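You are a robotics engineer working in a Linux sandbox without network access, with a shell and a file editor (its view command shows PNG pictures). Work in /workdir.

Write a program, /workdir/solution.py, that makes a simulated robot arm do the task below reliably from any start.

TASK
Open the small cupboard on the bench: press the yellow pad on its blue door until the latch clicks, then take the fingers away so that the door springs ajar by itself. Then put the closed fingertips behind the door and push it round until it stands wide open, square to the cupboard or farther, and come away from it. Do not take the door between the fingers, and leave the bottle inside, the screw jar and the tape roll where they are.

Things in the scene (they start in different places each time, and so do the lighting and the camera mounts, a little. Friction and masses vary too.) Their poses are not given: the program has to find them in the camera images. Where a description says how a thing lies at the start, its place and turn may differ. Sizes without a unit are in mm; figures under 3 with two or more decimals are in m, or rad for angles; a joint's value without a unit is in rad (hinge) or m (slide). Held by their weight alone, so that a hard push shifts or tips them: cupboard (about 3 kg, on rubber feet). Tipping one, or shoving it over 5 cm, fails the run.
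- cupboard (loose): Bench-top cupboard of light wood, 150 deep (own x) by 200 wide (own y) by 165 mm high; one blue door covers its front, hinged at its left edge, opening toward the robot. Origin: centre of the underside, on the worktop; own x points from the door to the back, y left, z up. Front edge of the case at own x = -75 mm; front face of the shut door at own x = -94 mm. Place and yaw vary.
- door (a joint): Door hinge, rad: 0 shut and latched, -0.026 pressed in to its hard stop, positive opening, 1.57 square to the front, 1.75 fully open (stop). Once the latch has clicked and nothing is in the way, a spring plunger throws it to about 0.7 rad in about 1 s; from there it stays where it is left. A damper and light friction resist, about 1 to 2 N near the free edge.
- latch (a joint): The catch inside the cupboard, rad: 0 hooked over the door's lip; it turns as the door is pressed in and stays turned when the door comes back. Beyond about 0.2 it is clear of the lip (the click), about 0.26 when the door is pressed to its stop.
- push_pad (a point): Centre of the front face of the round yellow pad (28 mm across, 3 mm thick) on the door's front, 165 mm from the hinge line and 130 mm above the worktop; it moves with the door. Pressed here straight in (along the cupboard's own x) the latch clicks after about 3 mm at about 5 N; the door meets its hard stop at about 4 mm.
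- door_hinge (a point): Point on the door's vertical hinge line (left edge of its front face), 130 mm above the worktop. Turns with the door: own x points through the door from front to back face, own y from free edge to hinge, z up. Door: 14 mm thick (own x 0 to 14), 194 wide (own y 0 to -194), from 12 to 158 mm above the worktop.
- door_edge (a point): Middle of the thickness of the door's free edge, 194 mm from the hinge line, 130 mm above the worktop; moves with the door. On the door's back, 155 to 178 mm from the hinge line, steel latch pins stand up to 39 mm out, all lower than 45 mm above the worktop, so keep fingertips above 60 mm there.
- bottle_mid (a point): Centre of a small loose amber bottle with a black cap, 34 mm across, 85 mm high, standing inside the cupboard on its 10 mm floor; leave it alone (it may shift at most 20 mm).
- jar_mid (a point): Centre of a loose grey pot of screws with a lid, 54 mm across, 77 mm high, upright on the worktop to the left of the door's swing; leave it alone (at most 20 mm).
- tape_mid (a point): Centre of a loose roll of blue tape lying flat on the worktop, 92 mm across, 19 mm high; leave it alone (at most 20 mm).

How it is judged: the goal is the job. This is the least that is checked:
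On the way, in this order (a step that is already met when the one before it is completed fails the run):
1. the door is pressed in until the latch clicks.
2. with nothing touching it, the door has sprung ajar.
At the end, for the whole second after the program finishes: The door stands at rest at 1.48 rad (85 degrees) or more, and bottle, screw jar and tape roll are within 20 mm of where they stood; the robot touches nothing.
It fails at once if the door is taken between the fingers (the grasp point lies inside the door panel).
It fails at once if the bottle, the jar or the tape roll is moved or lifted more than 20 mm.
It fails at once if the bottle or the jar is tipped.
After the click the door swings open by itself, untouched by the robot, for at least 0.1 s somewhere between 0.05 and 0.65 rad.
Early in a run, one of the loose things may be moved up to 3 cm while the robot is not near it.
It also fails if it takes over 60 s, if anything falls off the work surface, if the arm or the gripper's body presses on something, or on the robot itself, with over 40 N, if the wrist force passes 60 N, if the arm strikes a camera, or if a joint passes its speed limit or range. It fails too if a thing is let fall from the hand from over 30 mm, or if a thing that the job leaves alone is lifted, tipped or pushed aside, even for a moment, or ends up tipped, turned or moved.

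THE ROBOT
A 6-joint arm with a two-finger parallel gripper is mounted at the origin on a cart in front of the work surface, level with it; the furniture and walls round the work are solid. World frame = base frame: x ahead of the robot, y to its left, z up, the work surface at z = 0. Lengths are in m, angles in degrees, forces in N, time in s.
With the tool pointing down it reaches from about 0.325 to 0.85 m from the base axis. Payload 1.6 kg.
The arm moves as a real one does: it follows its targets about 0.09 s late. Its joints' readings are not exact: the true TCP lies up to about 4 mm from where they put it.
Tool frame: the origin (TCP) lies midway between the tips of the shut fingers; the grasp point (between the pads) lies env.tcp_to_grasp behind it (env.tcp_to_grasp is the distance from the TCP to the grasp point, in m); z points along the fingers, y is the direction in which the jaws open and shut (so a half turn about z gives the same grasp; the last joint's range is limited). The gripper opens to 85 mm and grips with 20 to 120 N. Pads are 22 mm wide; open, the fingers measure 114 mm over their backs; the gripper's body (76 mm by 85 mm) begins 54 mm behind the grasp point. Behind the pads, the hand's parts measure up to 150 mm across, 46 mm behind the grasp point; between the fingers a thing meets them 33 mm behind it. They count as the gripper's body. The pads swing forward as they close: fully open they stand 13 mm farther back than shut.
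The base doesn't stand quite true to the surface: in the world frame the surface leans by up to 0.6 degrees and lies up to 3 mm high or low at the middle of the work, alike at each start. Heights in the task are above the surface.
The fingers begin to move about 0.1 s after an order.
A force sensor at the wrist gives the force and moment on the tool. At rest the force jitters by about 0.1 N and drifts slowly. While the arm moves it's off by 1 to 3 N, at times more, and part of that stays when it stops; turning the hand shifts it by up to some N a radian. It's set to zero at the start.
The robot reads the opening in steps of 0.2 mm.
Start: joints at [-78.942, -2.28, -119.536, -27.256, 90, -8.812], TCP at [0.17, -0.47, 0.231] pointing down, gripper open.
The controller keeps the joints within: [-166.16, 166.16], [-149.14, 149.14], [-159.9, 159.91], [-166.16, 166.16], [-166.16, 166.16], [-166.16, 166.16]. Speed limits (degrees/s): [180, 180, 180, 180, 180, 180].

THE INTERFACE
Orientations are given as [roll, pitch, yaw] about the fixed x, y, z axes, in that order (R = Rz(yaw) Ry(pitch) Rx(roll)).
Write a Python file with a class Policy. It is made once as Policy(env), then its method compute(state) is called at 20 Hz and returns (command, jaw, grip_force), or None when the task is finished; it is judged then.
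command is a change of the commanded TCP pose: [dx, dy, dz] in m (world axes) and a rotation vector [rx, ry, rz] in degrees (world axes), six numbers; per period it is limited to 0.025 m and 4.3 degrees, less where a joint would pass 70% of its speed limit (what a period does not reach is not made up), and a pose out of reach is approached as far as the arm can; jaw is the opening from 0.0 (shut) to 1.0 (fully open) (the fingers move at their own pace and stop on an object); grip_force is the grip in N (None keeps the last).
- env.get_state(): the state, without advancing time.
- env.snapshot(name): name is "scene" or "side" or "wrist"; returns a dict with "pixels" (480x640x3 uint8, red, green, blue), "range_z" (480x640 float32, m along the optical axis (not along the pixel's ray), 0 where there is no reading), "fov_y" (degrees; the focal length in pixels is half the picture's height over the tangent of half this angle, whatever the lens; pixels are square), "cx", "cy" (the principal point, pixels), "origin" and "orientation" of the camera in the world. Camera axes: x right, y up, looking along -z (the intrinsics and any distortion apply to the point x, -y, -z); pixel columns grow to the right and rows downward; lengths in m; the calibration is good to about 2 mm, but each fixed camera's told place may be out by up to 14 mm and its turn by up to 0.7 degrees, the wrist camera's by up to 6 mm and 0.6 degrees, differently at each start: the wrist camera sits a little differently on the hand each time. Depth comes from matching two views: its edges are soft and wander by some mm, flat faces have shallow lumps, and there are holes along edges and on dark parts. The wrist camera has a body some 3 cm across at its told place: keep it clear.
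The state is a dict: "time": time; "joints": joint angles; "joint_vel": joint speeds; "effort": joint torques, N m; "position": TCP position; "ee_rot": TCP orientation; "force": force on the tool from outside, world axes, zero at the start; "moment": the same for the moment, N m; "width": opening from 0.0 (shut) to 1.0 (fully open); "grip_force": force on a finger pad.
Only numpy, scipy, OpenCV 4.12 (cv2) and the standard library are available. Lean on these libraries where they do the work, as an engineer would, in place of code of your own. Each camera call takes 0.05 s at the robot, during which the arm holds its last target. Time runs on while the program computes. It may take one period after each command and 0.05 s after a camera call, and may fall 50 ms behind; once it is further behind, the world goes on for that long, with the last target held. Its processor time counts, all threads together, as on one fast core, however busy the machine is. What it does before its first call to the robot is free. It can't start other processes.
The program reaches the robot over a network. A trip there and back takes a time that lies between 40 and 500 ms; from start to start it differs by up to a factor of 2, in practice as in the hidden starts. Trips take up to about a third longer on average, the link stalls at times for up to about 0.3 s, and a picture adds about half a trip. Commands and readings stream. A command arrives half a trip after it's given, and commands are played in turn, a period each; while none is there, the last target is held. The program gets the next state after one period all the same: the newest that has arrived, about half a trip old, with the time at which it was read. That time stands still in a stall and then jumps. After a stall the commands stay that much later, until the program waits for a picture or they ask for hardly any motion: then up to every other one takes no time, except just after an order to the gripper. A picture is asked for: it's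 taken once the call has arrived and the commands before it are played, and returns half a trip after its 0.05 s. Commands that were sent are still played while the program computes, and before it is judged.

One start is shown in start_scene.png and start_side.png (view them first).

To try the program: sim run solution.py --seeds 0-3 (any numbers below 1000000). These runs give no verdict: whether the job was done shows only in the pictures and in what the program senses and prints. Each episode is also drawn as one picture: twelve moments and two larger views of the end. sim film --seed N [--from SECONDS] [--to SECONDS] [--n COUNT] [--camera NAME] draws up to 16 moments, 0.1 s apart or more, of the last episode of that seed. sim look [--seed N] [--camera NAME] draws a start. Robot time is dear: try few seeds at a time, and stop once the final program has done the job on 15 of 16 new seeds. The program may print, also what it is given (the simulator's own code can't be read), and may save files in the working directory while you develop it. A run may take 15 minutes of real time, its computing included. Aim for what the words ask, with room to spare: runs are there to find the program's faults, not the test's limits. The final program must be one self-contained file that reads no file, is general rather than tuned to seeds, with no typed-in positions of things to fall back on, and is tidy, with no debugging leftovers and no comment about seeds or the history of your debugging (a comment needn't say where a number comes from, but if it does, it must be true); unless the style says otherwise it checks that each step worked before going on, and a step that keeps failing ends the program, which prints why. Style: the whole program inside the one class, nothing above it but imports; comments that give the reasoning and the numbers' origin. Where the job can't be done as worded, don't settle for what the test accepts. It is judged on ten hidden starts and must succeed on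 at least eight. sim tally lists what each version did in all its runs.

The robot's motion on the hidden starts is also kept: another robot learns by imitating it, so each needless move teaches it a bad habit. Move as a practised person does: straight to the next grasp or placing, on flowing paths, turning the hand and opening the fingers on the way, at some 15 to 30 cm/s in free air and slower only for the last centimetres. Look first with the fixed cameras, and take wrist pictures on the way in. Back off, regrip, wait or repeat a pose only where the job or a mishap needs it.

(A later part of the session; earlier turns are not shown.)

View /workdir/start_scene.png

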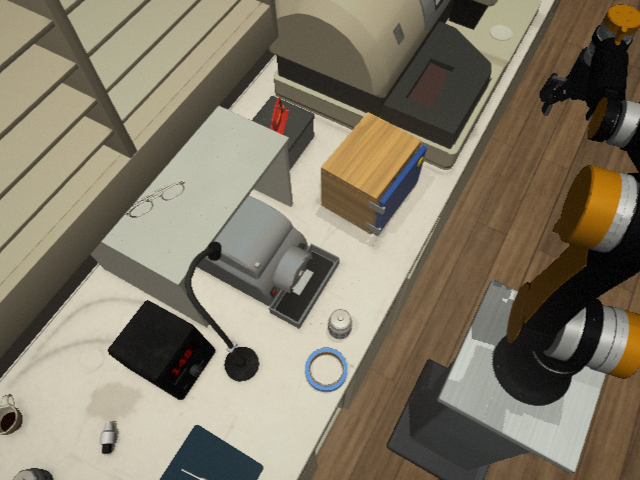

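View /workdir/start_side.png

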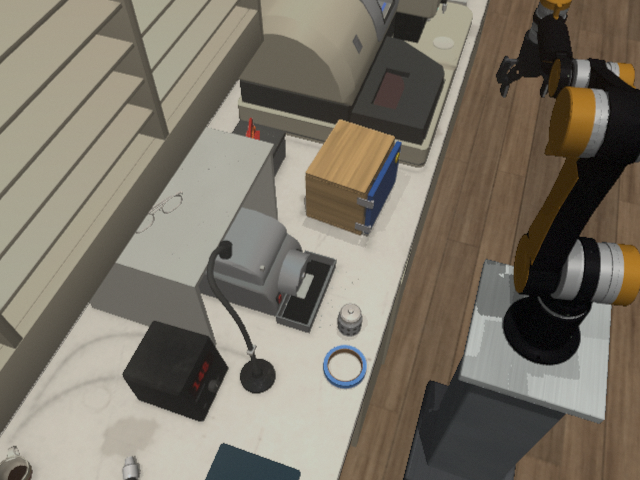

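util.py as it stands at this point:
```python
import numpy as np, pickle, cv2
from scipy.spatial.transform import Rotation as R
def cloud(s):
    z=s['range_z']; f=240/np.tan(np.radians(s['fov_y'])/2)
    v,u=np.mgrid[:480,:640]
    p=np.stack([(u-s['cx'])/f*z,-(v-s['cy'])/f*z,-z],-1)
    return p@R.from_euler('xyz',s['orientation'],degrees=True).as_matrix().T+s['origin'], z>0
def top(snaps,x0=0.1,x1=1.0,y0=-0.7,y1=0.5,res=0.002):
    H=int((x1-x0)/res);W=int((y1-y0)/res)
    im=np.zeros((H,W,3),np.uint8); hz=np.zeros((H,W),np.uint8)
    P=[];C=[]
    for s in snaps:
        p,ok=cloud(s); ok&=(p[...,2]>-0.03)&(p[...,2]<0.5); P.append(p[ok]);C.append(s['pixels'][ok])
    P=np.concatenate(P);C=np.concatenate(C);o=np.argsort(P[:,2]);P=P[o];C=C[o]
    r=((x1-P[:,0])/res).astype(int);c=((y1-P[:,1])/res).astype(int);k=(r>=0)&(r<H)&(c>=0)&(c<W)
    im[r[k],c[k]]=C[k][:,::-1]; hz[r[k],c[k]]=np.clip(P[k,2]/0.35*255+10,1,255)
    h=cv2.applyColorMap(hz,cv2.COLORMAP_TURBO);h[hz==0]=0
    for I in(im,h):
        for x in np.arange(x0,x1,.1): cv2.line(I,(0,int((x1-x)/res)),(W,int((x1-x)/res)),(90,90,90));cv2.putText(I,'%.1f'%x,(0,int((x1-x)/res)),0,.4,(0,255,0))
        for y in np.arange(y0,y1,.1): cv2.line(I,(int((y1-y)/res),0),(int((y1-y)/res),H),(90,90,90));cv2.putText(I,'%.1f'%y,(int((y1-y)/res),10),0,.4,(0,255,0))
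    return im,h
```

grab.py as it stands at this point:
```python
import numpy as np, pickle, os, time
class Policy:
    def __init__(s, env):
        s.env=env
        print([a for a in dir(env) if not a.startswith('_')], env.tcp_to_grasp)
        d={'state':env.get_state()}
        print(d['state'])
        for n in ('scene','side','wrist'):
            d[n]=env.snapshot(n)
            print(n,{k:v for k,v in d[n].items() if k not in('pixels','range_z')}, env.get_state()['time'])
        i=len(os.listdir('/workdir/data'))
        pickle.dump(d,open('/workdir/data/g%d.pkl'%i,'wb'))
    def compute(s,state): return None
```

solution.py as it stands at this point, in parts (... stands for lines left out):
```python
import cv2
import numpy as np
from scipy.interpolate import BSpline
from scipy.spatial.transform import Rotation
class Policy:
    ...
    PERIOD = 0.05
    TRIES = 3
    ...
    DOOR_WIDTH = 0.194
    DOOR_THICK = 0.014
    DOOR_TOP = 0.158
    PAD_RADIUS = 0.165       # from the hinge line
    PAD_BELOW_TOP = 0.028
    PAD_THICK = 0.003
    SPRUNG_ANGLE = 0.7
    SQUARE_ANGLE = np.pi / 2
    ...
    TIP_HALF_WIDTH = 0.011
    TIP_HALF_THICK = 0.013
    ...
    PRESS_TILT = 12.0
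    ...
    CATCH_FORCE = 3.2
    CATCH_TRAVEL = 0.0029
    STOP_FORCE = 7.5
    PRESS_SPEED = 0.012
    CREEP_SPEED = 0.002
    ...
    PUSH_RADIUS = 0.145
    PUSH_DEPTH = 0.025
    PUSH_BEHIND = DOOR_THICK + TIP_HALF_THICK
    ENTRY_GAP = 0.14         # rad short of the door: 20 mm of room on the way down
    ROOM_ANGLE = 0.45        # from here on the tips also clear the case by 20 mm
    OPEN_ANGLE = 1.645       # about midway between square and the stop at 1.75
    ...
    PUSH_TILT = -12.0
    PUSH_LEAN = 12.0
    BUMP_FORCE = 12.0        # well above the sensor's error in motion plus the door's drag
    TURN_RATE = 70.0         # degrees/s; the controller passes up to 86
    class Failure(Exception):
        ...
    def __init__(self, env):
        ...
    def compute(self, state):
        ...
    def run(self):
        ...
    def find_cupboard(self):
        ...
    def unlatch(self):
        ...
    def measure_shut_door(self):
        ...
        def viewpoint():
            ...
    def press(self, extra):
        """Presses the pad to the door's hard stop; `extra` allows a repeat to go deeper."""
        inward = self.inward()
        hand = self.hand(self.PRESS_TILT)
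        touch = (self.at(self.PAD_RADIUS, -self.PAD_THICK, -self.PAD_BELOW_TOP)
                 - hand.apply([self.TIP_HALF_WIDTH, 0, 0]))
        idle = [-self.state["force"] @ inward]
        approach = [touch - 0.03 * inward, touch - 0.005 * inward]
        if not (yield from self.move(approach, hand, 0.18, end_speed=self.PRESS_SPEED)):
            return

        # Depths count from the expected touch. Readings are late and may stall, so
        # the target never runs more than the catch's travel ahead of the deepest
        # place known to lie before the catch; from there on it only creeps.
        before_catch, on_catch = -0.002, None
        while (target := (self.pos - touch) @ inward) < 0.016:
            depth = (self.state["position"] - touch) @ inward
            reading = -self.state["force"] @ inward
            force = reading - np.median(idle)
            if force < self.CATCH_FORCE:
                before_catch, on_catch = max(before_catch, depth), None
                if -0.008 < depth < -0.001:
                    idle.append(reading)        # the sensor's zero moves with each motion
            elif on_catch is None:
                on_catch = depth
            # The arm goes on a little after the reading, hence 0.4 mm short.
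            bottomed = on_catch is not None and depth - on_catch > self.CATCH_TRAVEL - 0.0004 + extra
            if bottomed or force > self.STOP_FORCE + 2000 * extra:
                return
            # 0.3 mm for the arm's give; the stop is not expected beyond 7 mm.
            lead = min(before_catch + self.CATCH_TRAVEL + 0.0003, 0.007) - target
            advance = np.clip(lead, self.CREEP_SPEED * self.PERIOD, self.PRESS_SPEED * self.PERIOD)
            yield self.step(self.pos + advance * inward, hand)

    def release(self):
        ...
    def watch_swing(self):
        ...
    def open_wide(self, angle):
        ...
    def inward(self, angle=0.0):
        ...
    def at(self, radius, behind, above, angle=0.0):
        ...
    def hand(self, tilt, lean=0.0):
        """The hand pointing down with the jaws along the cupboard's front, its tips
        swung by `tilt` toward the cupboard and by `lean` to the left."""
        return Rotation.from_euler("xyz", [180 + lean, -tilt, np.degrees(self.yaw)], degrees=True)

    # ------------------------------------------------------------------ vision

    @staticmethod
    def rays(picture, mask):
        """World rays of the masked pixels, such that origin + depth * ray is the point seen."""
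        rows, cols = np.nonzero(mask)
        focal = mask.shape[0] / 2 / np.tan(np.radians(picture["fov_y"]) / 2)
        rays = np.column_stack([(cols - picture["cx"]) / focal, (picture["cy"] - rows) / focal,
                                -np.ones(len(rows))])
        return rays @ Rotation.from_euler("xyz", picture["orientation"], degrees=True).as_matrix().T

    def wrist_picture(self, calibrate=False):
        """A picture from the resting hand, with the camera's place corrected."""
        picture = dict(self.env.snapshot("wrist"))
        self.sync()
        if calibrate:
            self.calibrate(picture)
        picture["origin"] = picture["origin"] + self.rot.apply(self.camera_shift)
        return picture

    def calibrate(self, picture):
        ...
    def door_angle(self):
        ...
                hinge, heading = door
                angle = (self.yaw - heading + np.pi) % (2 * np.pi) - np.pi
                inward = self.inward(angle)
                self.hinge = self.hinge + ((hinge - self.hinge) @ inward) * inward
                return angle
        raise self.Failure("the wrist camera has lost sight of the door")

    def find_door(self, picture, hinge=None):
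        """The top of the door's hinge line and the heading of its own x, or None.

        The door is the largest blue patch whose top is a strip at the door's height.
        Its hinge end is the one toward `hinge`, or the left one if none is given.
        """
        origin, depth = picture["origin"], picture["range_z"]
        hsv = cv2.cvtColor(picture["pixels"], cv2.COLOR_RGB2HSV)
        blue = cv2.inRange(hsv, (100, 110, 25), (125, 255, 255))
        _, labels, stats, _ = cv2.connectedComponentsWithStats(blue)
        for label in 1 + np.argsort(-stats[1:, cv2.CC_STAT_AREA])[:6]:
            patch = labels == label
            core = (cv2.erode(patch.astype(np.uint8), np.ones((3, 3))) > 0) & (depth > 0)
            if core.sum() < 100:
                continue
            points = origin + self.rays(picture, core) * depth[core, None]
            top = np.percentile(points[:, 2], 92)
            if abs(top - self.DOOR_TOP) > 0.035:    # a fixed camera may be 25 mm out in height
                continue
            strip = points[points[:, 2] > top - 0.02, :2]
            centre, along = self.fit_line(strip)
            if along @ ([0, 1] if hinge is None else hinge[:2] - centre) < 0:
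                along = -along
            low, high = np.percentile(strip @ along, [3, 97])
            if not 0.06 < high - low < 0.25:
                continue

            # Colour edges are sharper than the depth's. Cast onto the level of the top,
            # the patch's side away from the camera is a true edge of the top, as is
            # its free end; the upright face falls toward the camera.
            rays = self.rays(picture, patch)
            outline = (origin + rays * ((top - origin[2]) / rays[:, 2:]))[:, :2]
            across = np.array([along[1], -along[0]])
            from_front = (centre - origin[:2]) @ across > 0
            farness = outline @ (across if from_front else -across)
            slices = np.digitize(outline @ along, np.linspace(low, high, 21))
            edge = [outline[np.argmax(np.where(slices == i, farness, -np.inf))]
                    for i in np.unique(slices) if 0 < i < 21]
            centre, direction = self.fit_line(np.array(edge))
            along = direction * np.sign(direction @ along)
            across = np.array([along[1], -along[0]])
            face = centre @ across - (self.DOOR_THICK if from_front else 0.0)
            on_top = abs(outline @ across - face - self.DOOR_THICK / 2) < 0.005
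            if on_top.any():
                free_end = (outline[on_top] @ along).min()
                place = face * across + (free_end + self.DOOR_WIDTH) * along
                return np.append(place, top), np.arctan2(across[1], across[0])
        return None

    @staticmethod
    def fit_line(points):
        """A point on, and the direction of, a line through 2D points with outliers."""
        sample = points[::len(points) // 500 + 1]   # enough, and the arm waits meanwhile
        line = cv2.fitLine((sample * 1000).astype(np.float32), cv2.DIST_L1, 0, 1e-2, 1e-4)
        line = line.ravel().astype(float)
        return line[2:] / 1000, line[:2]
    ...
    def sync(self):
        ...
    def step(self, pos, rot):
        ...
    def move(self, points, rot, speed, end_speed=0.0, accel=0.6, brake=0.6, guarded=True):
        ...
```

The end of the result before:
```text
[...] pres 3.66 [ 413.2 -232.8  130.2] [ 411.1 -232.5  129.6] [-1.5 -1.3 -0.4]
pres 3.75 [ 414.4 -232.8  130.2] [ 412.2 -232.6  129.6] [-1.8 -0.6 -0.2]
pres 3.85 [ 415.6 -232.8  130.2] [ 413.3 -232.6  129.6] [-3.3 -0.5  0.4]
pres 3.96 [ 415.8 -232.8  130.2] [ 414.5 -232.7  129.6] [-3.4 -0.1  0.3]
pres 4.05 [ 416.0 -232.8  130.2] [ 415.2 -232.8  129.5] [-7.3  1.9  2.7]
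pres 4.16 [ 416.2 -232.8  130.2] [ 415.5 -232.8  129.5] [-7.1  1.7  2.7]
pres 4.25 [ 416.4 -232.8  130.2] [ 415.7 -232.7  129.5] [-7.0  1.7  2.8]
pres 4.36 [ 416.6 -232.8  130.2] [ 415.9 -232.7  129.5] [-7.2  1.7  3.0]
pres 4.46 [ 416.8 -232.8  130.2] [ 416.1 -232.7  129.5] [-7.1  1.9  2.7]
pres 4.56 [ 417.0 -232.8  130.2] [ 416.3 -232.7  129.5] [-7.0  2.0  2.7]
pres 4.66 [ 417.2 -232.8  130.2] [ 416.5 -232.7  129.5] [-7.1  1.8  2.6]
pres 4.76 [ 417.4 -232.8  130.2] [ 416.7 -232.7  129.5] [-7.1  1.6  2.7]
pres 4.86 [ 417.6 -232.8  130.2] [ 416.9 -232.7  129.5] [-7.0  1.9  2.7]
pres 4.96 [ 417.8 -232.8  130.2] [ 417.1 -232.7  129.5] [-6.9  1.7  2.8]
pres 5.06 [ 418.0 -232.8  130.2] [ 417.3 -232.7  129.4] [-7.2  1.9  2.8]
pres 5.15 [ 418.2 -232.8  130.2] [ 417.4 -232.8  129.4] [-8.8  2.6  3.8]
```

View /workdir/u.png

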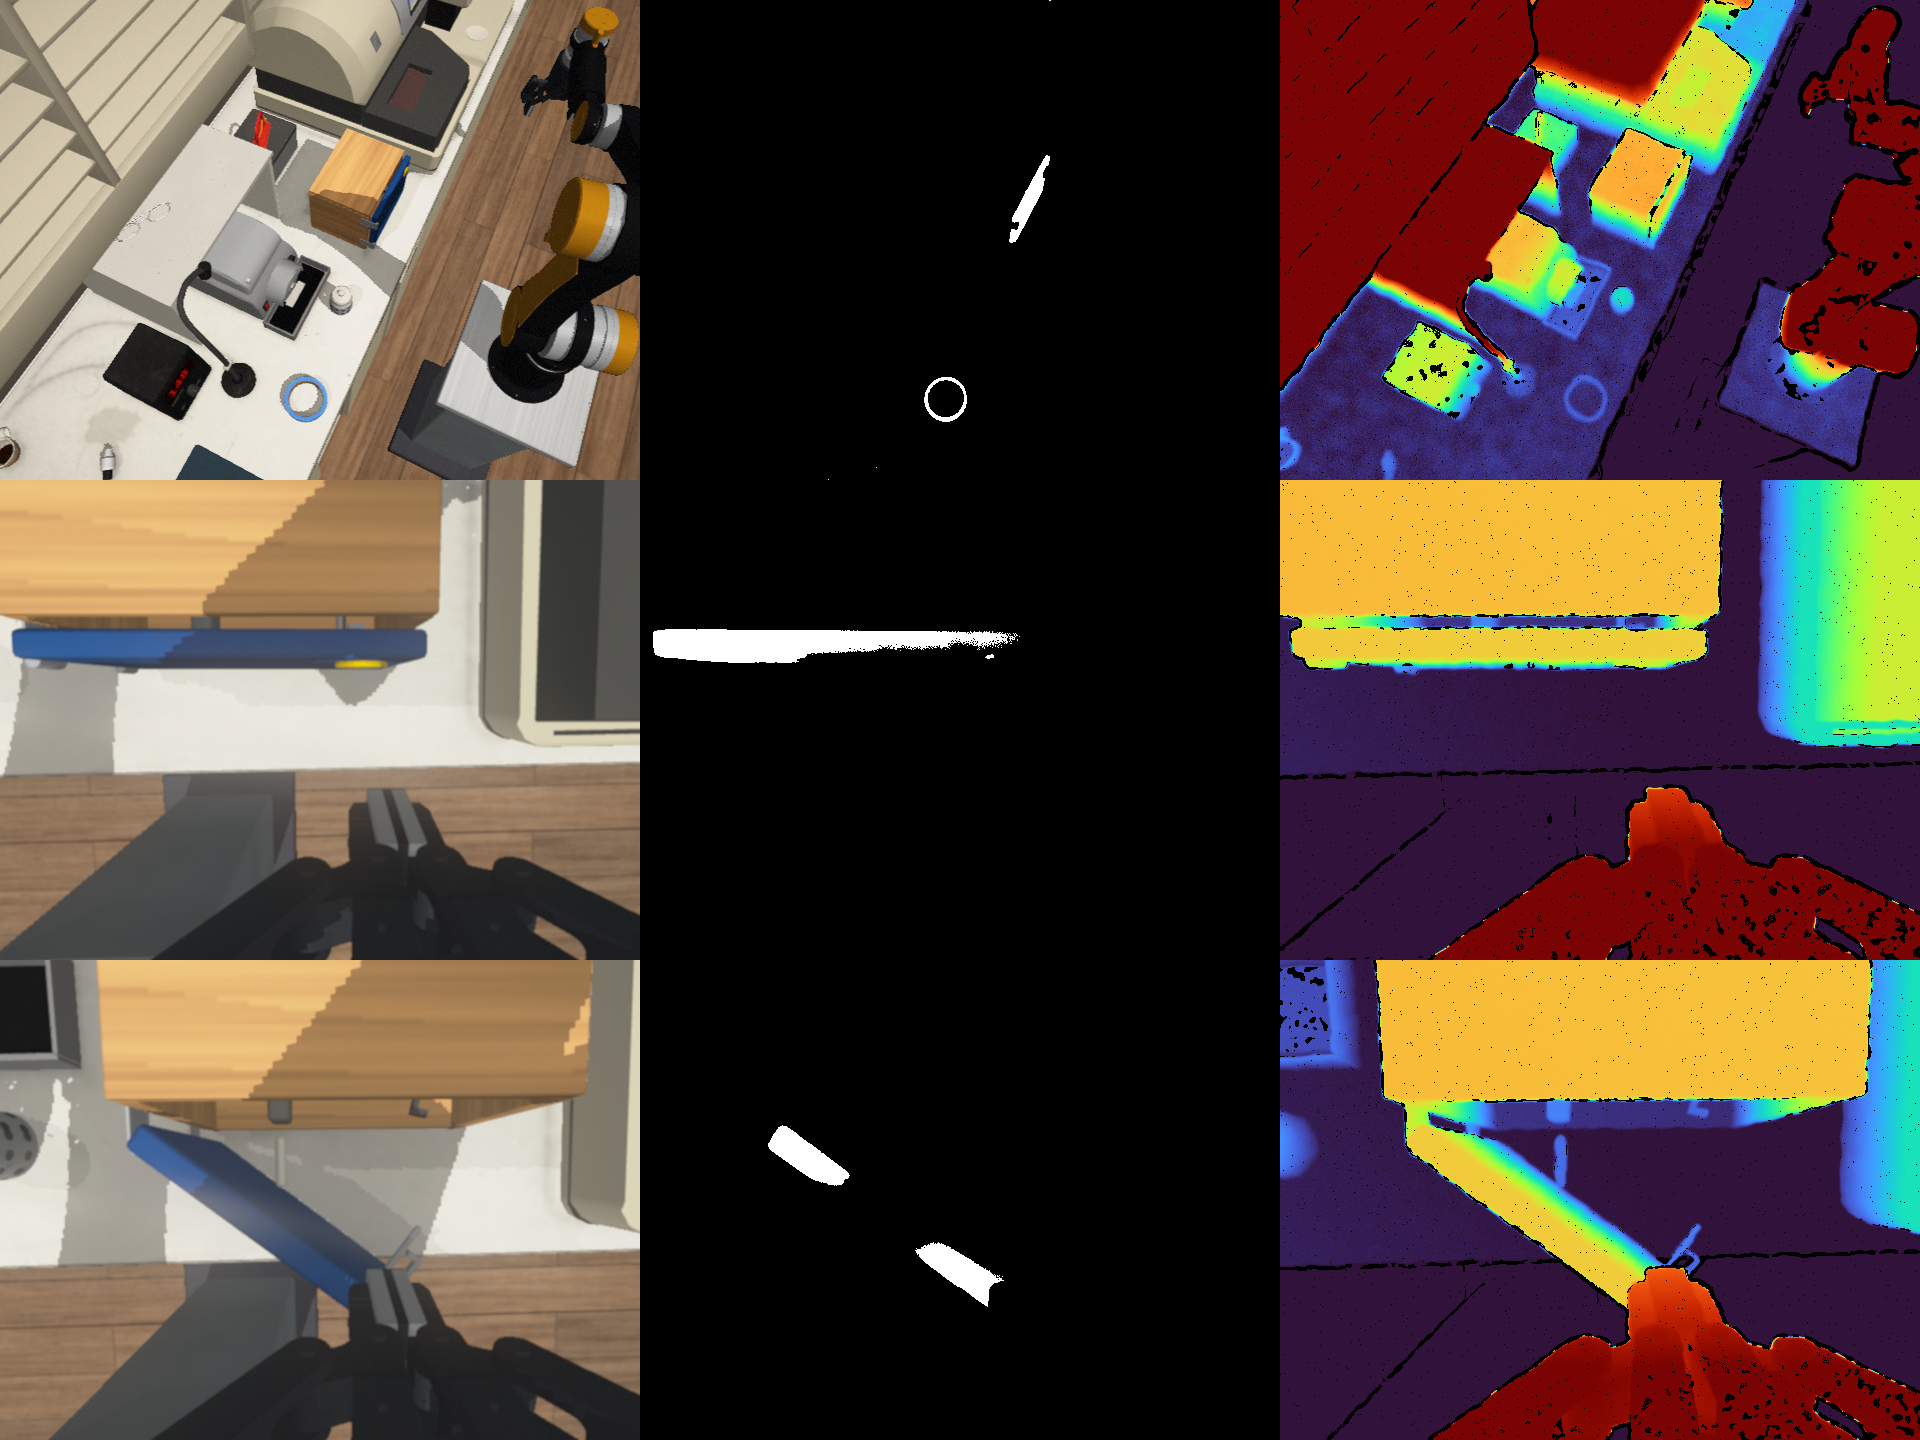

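```bash
cd /workdir; python3 - <<'E'
from util import *
import glob
ims=[]
for f in ['data/v_26871.pkl','data/v_24929.pkl','data/v_26003.pkl','data/v_25999.pkl','data/v_26908.pkl',glob.glob('data/r5*')[0]]:
    l,p,y=pickle.load(open(f,'rb'));row=[]
    for _,a,_ in (p[:4] if len(p)<6 else p[:2]+p[4:6]):
        px=a['pixels'].astype(int);d=px[...,2]-px[...,0];ye=px[...,1]-px[...,2]
        o=(a['pixels'][...,::-1]*0.5).astype(np.uint8).copy()
        o[d>10]=(0,0,255);o[d>16]=(0,160,255);o[d>22]=(0,255,0);o[d>30]=(255,128,0)
        h=cv2.cvtColor(a['pixels'],cv2.COLOR_RGB2HSV)[...,0]
        o[(ye>70)&(h>=23)&(h<=36)]=(255,255,255)
        row.append(cv2.resize(o,(480,360),interpolation=cv2.INTER_NEAREST))
    ims.append(np.hstack(row))
cv2.imwrite('u.png',np.vstack(ims))
E
```

View /workdir/u.png

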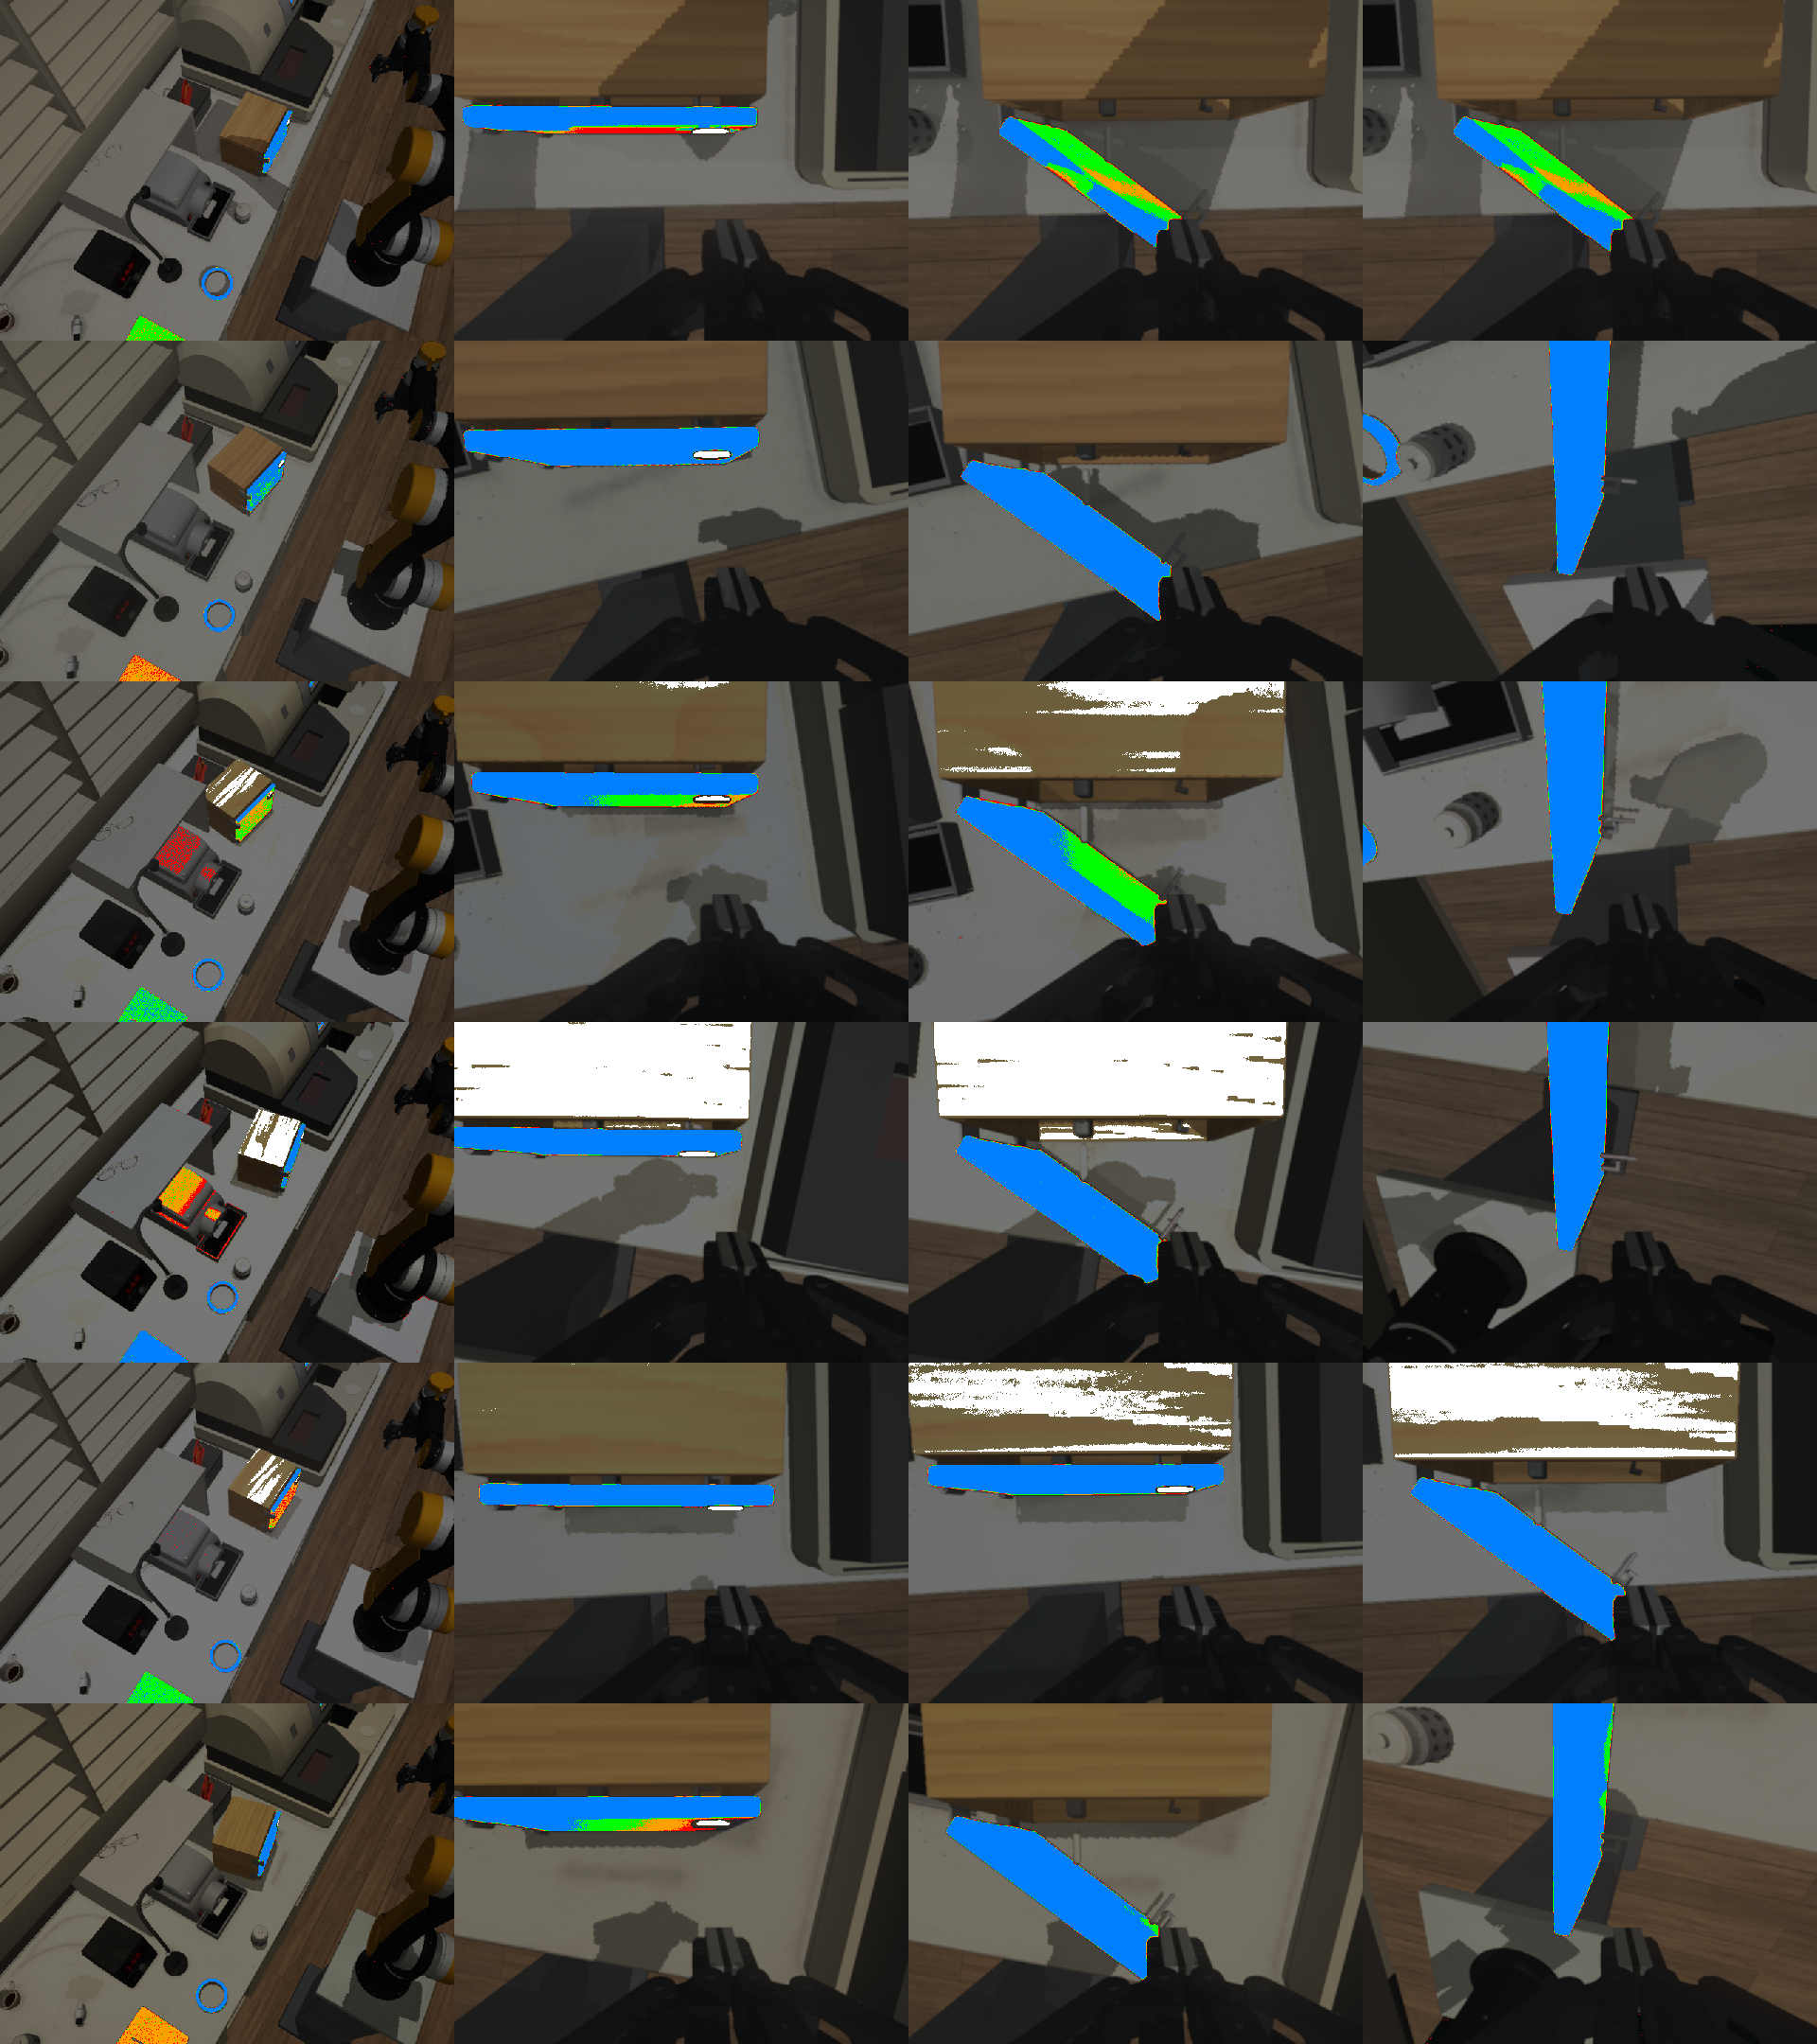

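```bash
cd /workdir; python3 - <<'E'
s=open('solution.py').read()
a=s.index("    def find_door(self"); b=s.index("    @staticmethod\n    def fit_line")
s=s[:a]+'''    def balanced_colours(self, picture):
        """The red, green and blue planes, scaled so that the white worktop is neutral."""
        pixels, depth = picture["pixels"].astype(np.float32), picture["range_z"]
        grid = np.zeros(depth.shape, bool)
        grid[::8, ::8] = depth[::8, ::8] > 0
        height = picture["origin"][2] + self.rays(picture, grid)[:, 2] * depth[grid]
        worktop = pixels[grid][abs(height) < 0.03]
        if len(worktop) > 50:
            white = np.median(worktop, axis=0)
            pixels *= white.mean() / white
        return cv2.split(pixels)

    def find_door(self, picture, hinge=None):
        """The top of the door's hinge line and the heading of its own x, or None.

        The door is a blue patch whose top is a narrow strip at the door's height.
        Its hinge end is the one toward `hinge`, or the left one if none is given.
        """
        origin, depth = picture["origin"], picture["range_z"]
        # Differences of colours, since glare on a lens adds white and spoils saturation.
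        red, green, blue = self.balanced_colours(picture)
        bluish = blue - red > 24
        yellow = green - blue > 50
        count, labels = cv2.connectedComponents(bluish.astype(np.uint8))
        blueness = np.bincount(labels[bluish], (blue - red)[bluish] - 24, count)
        for label in 1 + np.argsort(-blueness[1:])[:6]:
            patch = labels == label
            core = (cv2.erode(patch.astype(np.uint8), np.ones((3, 3))) > 0) & (depth > 0)
            points = origin + self.rays(picture, core) * depth[core, None]
            points = points[points[:, 2] > 0.05]
            if len(points) < 100:
                continue
            top = np.percentile(points[:, 2], 92)
            if abs(top - self.DOOR_TOP) > 0.035:    # a fixed camera may be 25 mm out in height
                continue
            strip = points[points[:, 2] > top - 0.02, :2]
            centre, along = self.fit_line(strip)
            if along @ ([0, 1] if hinge is None else hinge[:2] - centre) < 0:
                along = -along
            across = np.array([along[1], -along[0]])
            low, high = np.percentile(strip @ along, [3, 97])
            if not 0.06 < high - low < 0.25 or np.std(strip @ across) > 0.009:
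                continue

            # Colour edges are sharper than the depth's. Cast onto the level of the top,
            # the patch's side away from the camera is a true edge of the top, as is
            # its free end; the upright face falls toward the camera.
            outline = self.cast(picture, patch, top)
            from_front = (centre - origin[:2]) @ across > 0
            farness = outline @ (across if from_front else -across)
            slices = np.digitize(outline @ along, np.linspace(low, high, 21))
            edge = [outline[np.argmax(np.where(slices == i, farness, -np.inf))]
                    for i in np.unique(slices) if 0 < i < 21]
            centre, direction = self.fit_line(np.array(edge))
            along = direction * np.sign(direction @ along)
            across = np.array([along[1], -along[0]])
            face = centre @ across - (self.DOOR_THICK if from_front else 0.0)
            on_top = abs(outline @ across - face - self.DOOR_THICK / 2) < 0.005
            if not on_top.any():
                continue
            free_end = (outline[on_top] @ along).min()

            # Along the door the pad itself is the best mark; the free end serves
            # when the pad does not show with about its 28 mm width.
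            spots = self.cast(picture, yellow, top - self.PAD_BELOW_TOP)
            spots = spots[abs(spots @ across - face + self.PAD_THICK) < 0.005] @ along
            spots = spots[abs(spots - free_end) < 0.06]
            rim = np.percentile(spots, [2, 98]) if len(spots) > 100 else np.zeros(2)
            if 0.02 < rim[1] - rim[0] < 0.034:
                hinge_end = rim.mean() + self.PAD_RADIUS
            else:
                hinge_end = free_end + self.DOOR_WIDTH
            return np.append(face * across + hinge_end * along, top), np.arctan2(across[1], across[0])
        return None

'''+s[b:]
s=s.replace('''    def wrist_picture(''','''    def cast(self, picture, mask, level):
        """Where the masked pixels' rays meet the horizontal plane at `level`, in x and y."""
        origin, rays = picture["origin"], self.rays(picture, mask)
        return origin[:2] + rays[:, :2] * (level - origin[2]) / rays[:, 2:]

    def wrist_picture(''')
s=s.replace("not expected beyond 7 mm","not expected beyond 9 mm").replace("0.0003, 0.007)","0.0003, 0.009)")
import shutil; shutil.copy('solution.py','old.py')
open('solution.py','w').write(s)
E
cat > off3.py <<'E'
from util import *
import glob,time,old
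src=open('solution.py').read().replace("            if 0.02 < rim[1]","            self.info=(rim[1]-rim[0],rim.mean()-free_end,np.std(strip@across))\n            if 0.02 < rim[1]")
ns={};exec(src,ns);Policy=ns['Policy']
class Env:
    def get_state(s): return dict(position=np.zeros(3),ee_rot=np.zeros(3))
P=Policy(Env());O=old.Policy(Env())
def var(a,g,h):
    b=dict(a);px=a['pixels'].astype(float);b['pixels']=np.clip((px*(1-h)+h*220)*g,0,255).astype(np.uint8);return b
def test(a,hg,nm):
    t=time.time();r=P.find_door(a,hg);t=time.time()-t;o=O.find_door(a,hg);info=np.round(np.array(P.info)*1000,1)
    def df(q):
        if q is None: return 'None'
        n=np.array([np.cos(r[1]),np.sin(r[1]),0]);d=(q[0]-r[0])*1000
        return '%.0f/%.0f/%.1f'%(d@n,0 if hg is not None else np.cross(n,d)[2],np.degrees(q[1]-r[1]))
    print(nm,(r[0]*1000).round(),'%.1f'%np.degrees(r[1]),info,'%.0fms'%(t*1e3),'old',df(o),'|',*[df(P.find_door(var(a,g,h),hg)) for g,h in[((1.1,1,.85),.25),((.88,1,1.12),0),((.6,.6,.6),0),((1.3,1.3,1.3),.1)]])
    return r
for f in sorted(glob.glob('data/v_*')+glob.glob('data/r*')):
    l,p,y=pickle.load(open(f,'rb'));test(p[0][1],None,f[5:]);r=test(p[1][1],None,'  view')
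    for q in p[2:4] if len(p)<7 and '26908' not in f else p[4:]: test(q[1],r[0],'  open')
for i in range(4): test(pickle.load(open('data/g%d.pkl'%i,'rb'))['side'],None,'side')
E
python3 off3.py
```

```text
r5_26888.pkl [480. -71. 148.] 11.2 [  0.  356.9   3.9] 17ms old -1/1/0.1 | -0/0/-0.0 0/0/0.0 0/0/-0.1 0/0/-0.1
  view [467. -72. 157.] 10.9 [24.1 27.9  4. ] 14ms old -0/2/-0.0 | 0/-1/-0.0 0/-0/-0.0 0/-1/-0.2 0/0/-0.0
  open [487. -37. 158.] -27.1 [0.  5.1 4.1] 15ms old 1/0/-0.0 | 0/0/0.0 0/0/0.0 0/0/0.1 0/0/0.0
  open [470. -75. 160.] -85.9 [   0.  -269.3    4.1] 13ms old 1/0/-0.1 | 0/0/0.0 0/0/0.0 -0/0/0.3 0/0/0.0
r6_24206.pkl [430. -80. 143.] -10.5 [  0.  193.8   4.1] 13ms old 0/1/-0.1 | 0/0/-0.1 0/-0/-0.0 -1/2/-0.1 0/0/-0.1
  view [430. -96. 155.] -11.1 [25.9 27.9  4.1] 15ms old 0/1/0.0 | -0/0/0.0 0/-0/0.0 -0/0/0.0 -0/0/0.0
  open [461. -73. 155.] -50.0 [   0.  -112.3    4.2] 15ms old 1/0/-0.1 | 0/0/0.0 -0/0/0.0 0/0/0.1 0/0/-0.0
  open [429. -99. 158.] -107.4 [   0.  -245.     4.1] 13ms old 0/0/-0.0 | 0/0/-0.1 0/0/0.0 0/0/-0.0 0/0/-0.0
v_24929.pkl [459. -89. 158.] -12.8 [  0.  179.4   4.5] 10ms old -1/2/-0.0 | -0/0/-0.0 0/0/0.0 -0/1/-0.2 -0/0/0.0
  view [472. -88. 159.] -12.6 [25.5 27.8  4.1] 10ms old -0/2/0.0 | -0/0/0.0 -0/0/0.0 -0/0/0.1 -0/0/0.0
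  open [505. -62. 159.] -49.3 [   0.  -148.4    4.2] 11ms old 1/0/0.0 | 0/0/-0.0 0/0/-0.0 0/0/0.0 0/0/-0.0
  open [473. -92. 160.] -107.2 [   0.  -284.7    4.1] 12ms old 1/0/-0.1 | 0/0/0.0 -0/0/-0.0 0/0/0.1 0/0/-0.0
v_25426.pkl [ 503. -149.  158.] 2.1 [  0.  361.5   3.8] 9ms old 0/-0/-0.1 | -0/2/-0.0 0/-0/0.0 -0/2/0.1 0/-0/0.0
  view [ 499. -150.  160.] 1.5 [25.8 28.   3.9] 17ms old -1/1/0.2 | -0/-0/-0.0 -0/0/0.0 -0/0/0.0 -0/0/0.0
  open [ 525. -117.  160.] -35.2 [  0.  -13.1   4.1] 13ms old 1/0/-0.1 | -0/0/0.1 0/0/0.0 -0/0/0.1 -0/0/0.0
  open [ 502. -154.  160.] -92.9 [   0.  -315.1    4.1] 11ms old 0/0/0.1 | 0/0/0.0 -0/0/0.0 -0/0/0.1 0/0/-0.0
v_25999.pkl [ 431. -163.  154.] 10.0 [  0.  429.7   3.3] 8ms old -1/-0/0.2 | -0/2/-0.0 0/-0/-0.0 -1/2/0.1 0/-0/-0.0
  view [ 425. -152.  155.] 8.7 [25.7 28.   3.9] 12ms old -0/2/-0.0 | -0/0/0.0 -0/0/-0.0 -0/0/0.0 0/0/-0.1
  open [ 447. -110.  155.] -27.0 [ 0.  89.4  4.1] 12ms old 1/0/-0.1 | 0/0/-0.0 0/0/-0.0 0/0/-0.1 0/0/-0.1
  open [ 425. -155.  155.] -85.5 [   0.  -217.4    4.2] 11ms old 0/0/0.0 | 0/0/0.0 -0/0/0.0 0/0/-0.0 -0/0/0.1
v_26003.pkl [544. -99. 161.] -10.2 [  0.  195.2   3.5] 9ms old -0/1/0.0 | -0/0/0.0 0/-0/0.0 -0/0/0.0 0/-0/-0.0
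  view [552. -99. 152.] -10.8 [24.9 28.   3.9] 11ms old 0/2/-0.1 | -0/-0/-0.0 0/-0/0.0 -0/-0/-0.0 0/-0/0.0
  open [588. -68. 152.] -47.0 [   0.  -189.8    4.1] 12ms old 1/0/-0.1 | 0/0/-0.0 0/0/-0.0 0/0/-0.0 -0/0/-0.0
  open [ 551. -101.  153.] -104.8 [   0.  -364.2    4.2] 12ms old 1/0/-0.0 | 0/0/0.0 -0/0/0.0 0/0/-0.0 0/0/-0.0
v_26871.pkl [ 420. -110.  166.] -0.4 [  0.  300.5   3.5] 11ms old 0/1/-0.4 | 0/0/-0.0 -0/0/0.0 -0/1/-0.2 -0/0/0.0
  view [ 419. -107.  160.] -1.7 [24.7 27.4  3.7] 11ms old -0/25/-0.2 | -0/1/-0.0 0/0/-0.0 -0/1/-0.1 0/-0/-0.0
  open [466. -50. 160.] -38.3 [  0.  -55.2   4. ] 11ms old None | 0/0/-0.0 -0/0/0.0 None -0/0/0.0
  open [466. -53. 160.] -39.5 [  0.  -61.8   4. ] 11ms old None | 0/0/-0.1 0/0/0.0 None 0/0/-0.1
v_26908.pkl [ 450. -119.  165.] -2.6 [  0.  292.5   2.9] 10ms old -1/1/-0.1 | 0/1/-0.0 0/-0/-0.0 0/1/-0.0 -0/-0/0.1
  view [ 439. -125.  162.] -3.4 [24.9 27.6  3.6] 12ms old 0/2/-0.2 | -0/-0/-0.1 0/-0/-0.2 -0/-0/-0.1 -0/0/0.0
  open [ 437. -128.  162.] -3.5 [25.2 27.5  4. ] 11ms old -0/0/-0.1 | -0/0/0.0 -0/0/0.0 -0/0/0.0 -0/0/0.0
  open [ 464. -100.  162.] -40.6 [  0.  -32.3   4.1] 12ms old 1/0/-0.2 | 0/0/-0.0 -0/0/0.0 0/0/-0.0 -0/0/0.0
  open [ 441. -132.  162.] -80.5 [   0.  -219.3    4.1] 12ms old 1/0/-0.1 | 0/0/0.0 0/0/-0.0 0/0/0.0 0/0/-0.0
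  open [ 440. -132.  162.] -95.7 [   0.  -257.4    4.1] 11ms old 1/0/-0.1 | 0/0/0.0 0/0/-0.1 0/0/-0.0 0/0/-0.1
side [453. -82. 145.] -10.5 [  0.  191.5   4.4] 10ms old -0/2/-0.1 | -1/0/-0.0 0/0/-0.0 -2/3/-0.0 -0/-0/0.1
side [468. -84. 151.] 11.0 [  0.  365.5   3.1] 8ms old -1/4/-0.2 | 0/0/-0.2 0/0/0.0 -1/4/-0.1 0/-0/-0.0
side [ 502. -161.  162.] 1.5 [  0.  367.3   4.1] 9ms old -1/1/0.1 | -1/-0/0.4 0/0/0.0 -1/3/0.2 -1/-0/0.4
side [468. -89. 135.] -12.6 [  0.  179.2   5. ] 9ms old -0/-1/0.0 | -0/0/-0.0 -0/0/-0.0 -1/0/0.2 0/-1/-0.0
```

```bash
cd /workdir; python3 - <<'E'
s=open('solution.py').read()
s=s.replace('''        worktop = pixels[grid][abs(height) < 0.03]
        if len(worktop) > 50:
            white = np.median(worktop, axis=0)
            pixels *= white.mean() / white
''','''        samples = pixels[grid]
        worktop = samples[(abs(height) < 0.03) & (samples.min(axis=1) > 60)]
        if len(worktop) > 50:
            pixels *= 220 / np.median(worktop, axis=0)
''').replace("so that the white worktop is neutral.","so that the worktop is a fixed light grey.")
open('solution.py','w').write(s)
E
python3 off3.py | cut -c1-150 | grep -E -A3 "26871|None|side|25999"; sim run solution.py --seeds 106,200-207
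```

```text
v_25999.pkl [ 431. -163.  154.] 10.1 [  0.  430.2   3.2] 9ms old -1/-0/0.2 | -0/2/-0.1 0/0/-0.1 0/0/-0.1 0/0/-0.1
  view [ 425. -152.  155.] 8.7 [25.7 28.   3.9] 11ms old -0/2/-0.1 | -0/0/0.0 -0/0/-0.0 0/-0/-0.0 0/-0/-0.0
  open [ 448. -110.  155.] -27.1 [ 0.  88.8  4. ] 12ms old 1/0/-0.1 | 0/0/0.0 0/0/-0.0 -0/0/0.0 0/0/-0.1
  open [ 425. -155.  155.] -85.5 [   0.  -217.3    4.2] 10ms old 0/0/-0.0 | 0/0/0.0 0/0/-0.0 -0/0/0.1 -0/0/0.0
--
v_26871.pkl [ 420. -110.  166.] -0.4 [  0.  300.5   3.5] 10ms old 0/1/-0.4 | 0/0/-0.0 0/-0/0.0 0/0/-0.0 -0/0/-0.0
  view [ 419. -107.  160.] -1.7 [24.7 27.4  3.7] 11ms old -0/25/-0.2 | -0/0/-0.0 0/0/-0.0 -0/0/-0.0 -0/-0/-0.0
  open [465. -50. 160.] -38.3 [  0.  -55.    4.1] 11ms old None | 0/0/-0.0 0/0/0.0 -0/0/0.0 -0/0/0.0
  open [466. -53. 160.] -39.7 [  0.  -62.9   4.1] 12ms old None | -0/0/0.1 -0/0/0.1 -0/0/0.1 -0/0/0.2
v_26908.pkl [ 450. -119.  165.] -2.5 [  0.  292.9   2.9] 9ms old -1/1/-0.1 | 0/1/-0.1 0/-0/-0.1 0/0/0.0 0/-0/-0.1
  view [ 439. -125.  162.] -3.4 [25.  27.7  3.7] 12ms old 0/2/-0.2 | -0/-0/-0.1 -0/0/0.0 -0/0/0.0 -0/-0/-0.0
  open [ 437. -128.  162.] -3.5 [25.2 27.5  4. ] 12ms old -0/0/-0.1 | -0/0/0.0 -0/0/0.0 -0/0/0.0 0/0/0.0
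--
side [453. -82. 145.] -10.5 [  0.  192.    4.5] 10ms old -0/2/-0.2 | -0/0/-0.1 0/0/0.0 0/0/0.0 -0/0/0.1
side [468. -84. 151.] 11.1 [  0.  366.5   3.1] 9ms old -1/4/-0.3 | -0/0/-0.1 0/0/0.0 -0/0/-0.1 -0/0/-0.1
side [ 501. -161.  162.] 1.8 [  0.  370.5   4.1] 10ms old -0/1/-0.3 | 0/-0/0.0 -0/0/0.0 -0/0/0.0 -0/0/0.0
side [467. -90. 135.] -12.6 [  0.  180.4   5. ] 9ms old -0/0/0.0 | -0/1/-0.0 0/-0/-0.0 -0/0/-0.0 -0/1/-0.0
seed 106: ran (9.36 s)
  peaks (forces smoothed over 0.04 s; joint_speed as a share of its limit): {'wrist_N': 9.6, 'joint_speed': 0.31}
  printed:
    The door sprang to 0.64 rad.
    The door stands open at 1.66 rad.
seed 200: ran (9.07 s)
  peaks (forces smoothed over 0.04 s; joint_speed as a share of its limit): {'wrist_N': 12.99, 'joint_speed': 0.26}
  printed:
    The door sprang to 0.63 rad.
    The door stands open at 1.64 rad.
seed 201: ran (9.41 s)
  peaks (forces smoothed over 0.04 s; joint_speed as a share of its limit): {'wrist_N': 7.76, 'joint_speed': 0.27}
  printed:
    The door sprang to 0.64 rad.
    The door stands open at 1.64 rad.
seed 202: ran (9.32 s)
  peaks (forces smoothed over 0.04 s; joint_speed as a share of its limit): {'wrist_N': 8.29, 'joint_speed': 0.27}
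  printed:
    The door sprang to 0.64 rad.
    The door stands open at 1.64 rad.
seed 203: ran (9.1 s)
  peaks (forces smoothed over 0.04 s; joint_speed as a share of its limit): {'wrist_N': 8.5, 'joint_speed': 0.32}
  printed:
    The door sprang to 0.65 rad.
    The door stands open at 1.64 rad.
seed 204: ran (9.48 s)
  peaks (forces smoothed over 0.04 s; joint_speed as a share of its limit): {'wrist_N': 9.76, 'joint_speed': 0.23}
  printed:
    The door sprang to 0.63 rad.
    The door stands open at 1.64 rad.
seed 205: ran (9.65 s)
  peaks (forces smoothed over 0.04 s; joint_speed as a share of its limit): {'wrist_N': 7.04, 'joint_speed': 0.35}
  printed:
    The door sprang to 0.65 rad.
    The door stands open at 1.64 rad.
seed 206: ran (9.38 s)
  peaks (forces smoothed over 0.04 s; joint_speed as a share of its limit): {'wrist_N': 7.6, 'joint_speed': 0.3}
  printed:
    The door sprang to 0.64 rad.
    The door stands open at 1.64 rad.
seed 207: ran (9.18 s)
  peaks (forces smoothed over 0.04 s; joint_speed as a share of its limit): {'wrist_N': 8.68, 'joint_speed': 0.25}
  printed:
    The door sprang to 0.64 rad.
    The door stands open at 1.65 rad.
seed 106 drawn, picture: /workdir/pics/film_30_106.png
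seed 200 drawn, picture: /workdir/pics/film_30_200.png
seed 201 drawn, picture: /workdir/pics/film_30_201.png
seed 202 drawn, picture: /workdir/pics/film_30_202.png
seed 203 drawn, picture: /workdir/pics/film_30_203.png
seed 204 drawn, picture: /workdir/pics/film_30_204.png
seed 205 drawn, picture: /workdir/pics/film_30_205.png
seed 206 drawn, picture: /workdir/pics/film_30_206.png
seed 207 drawn, picture: /workdir/pics/film_30_207.png
9 run
```

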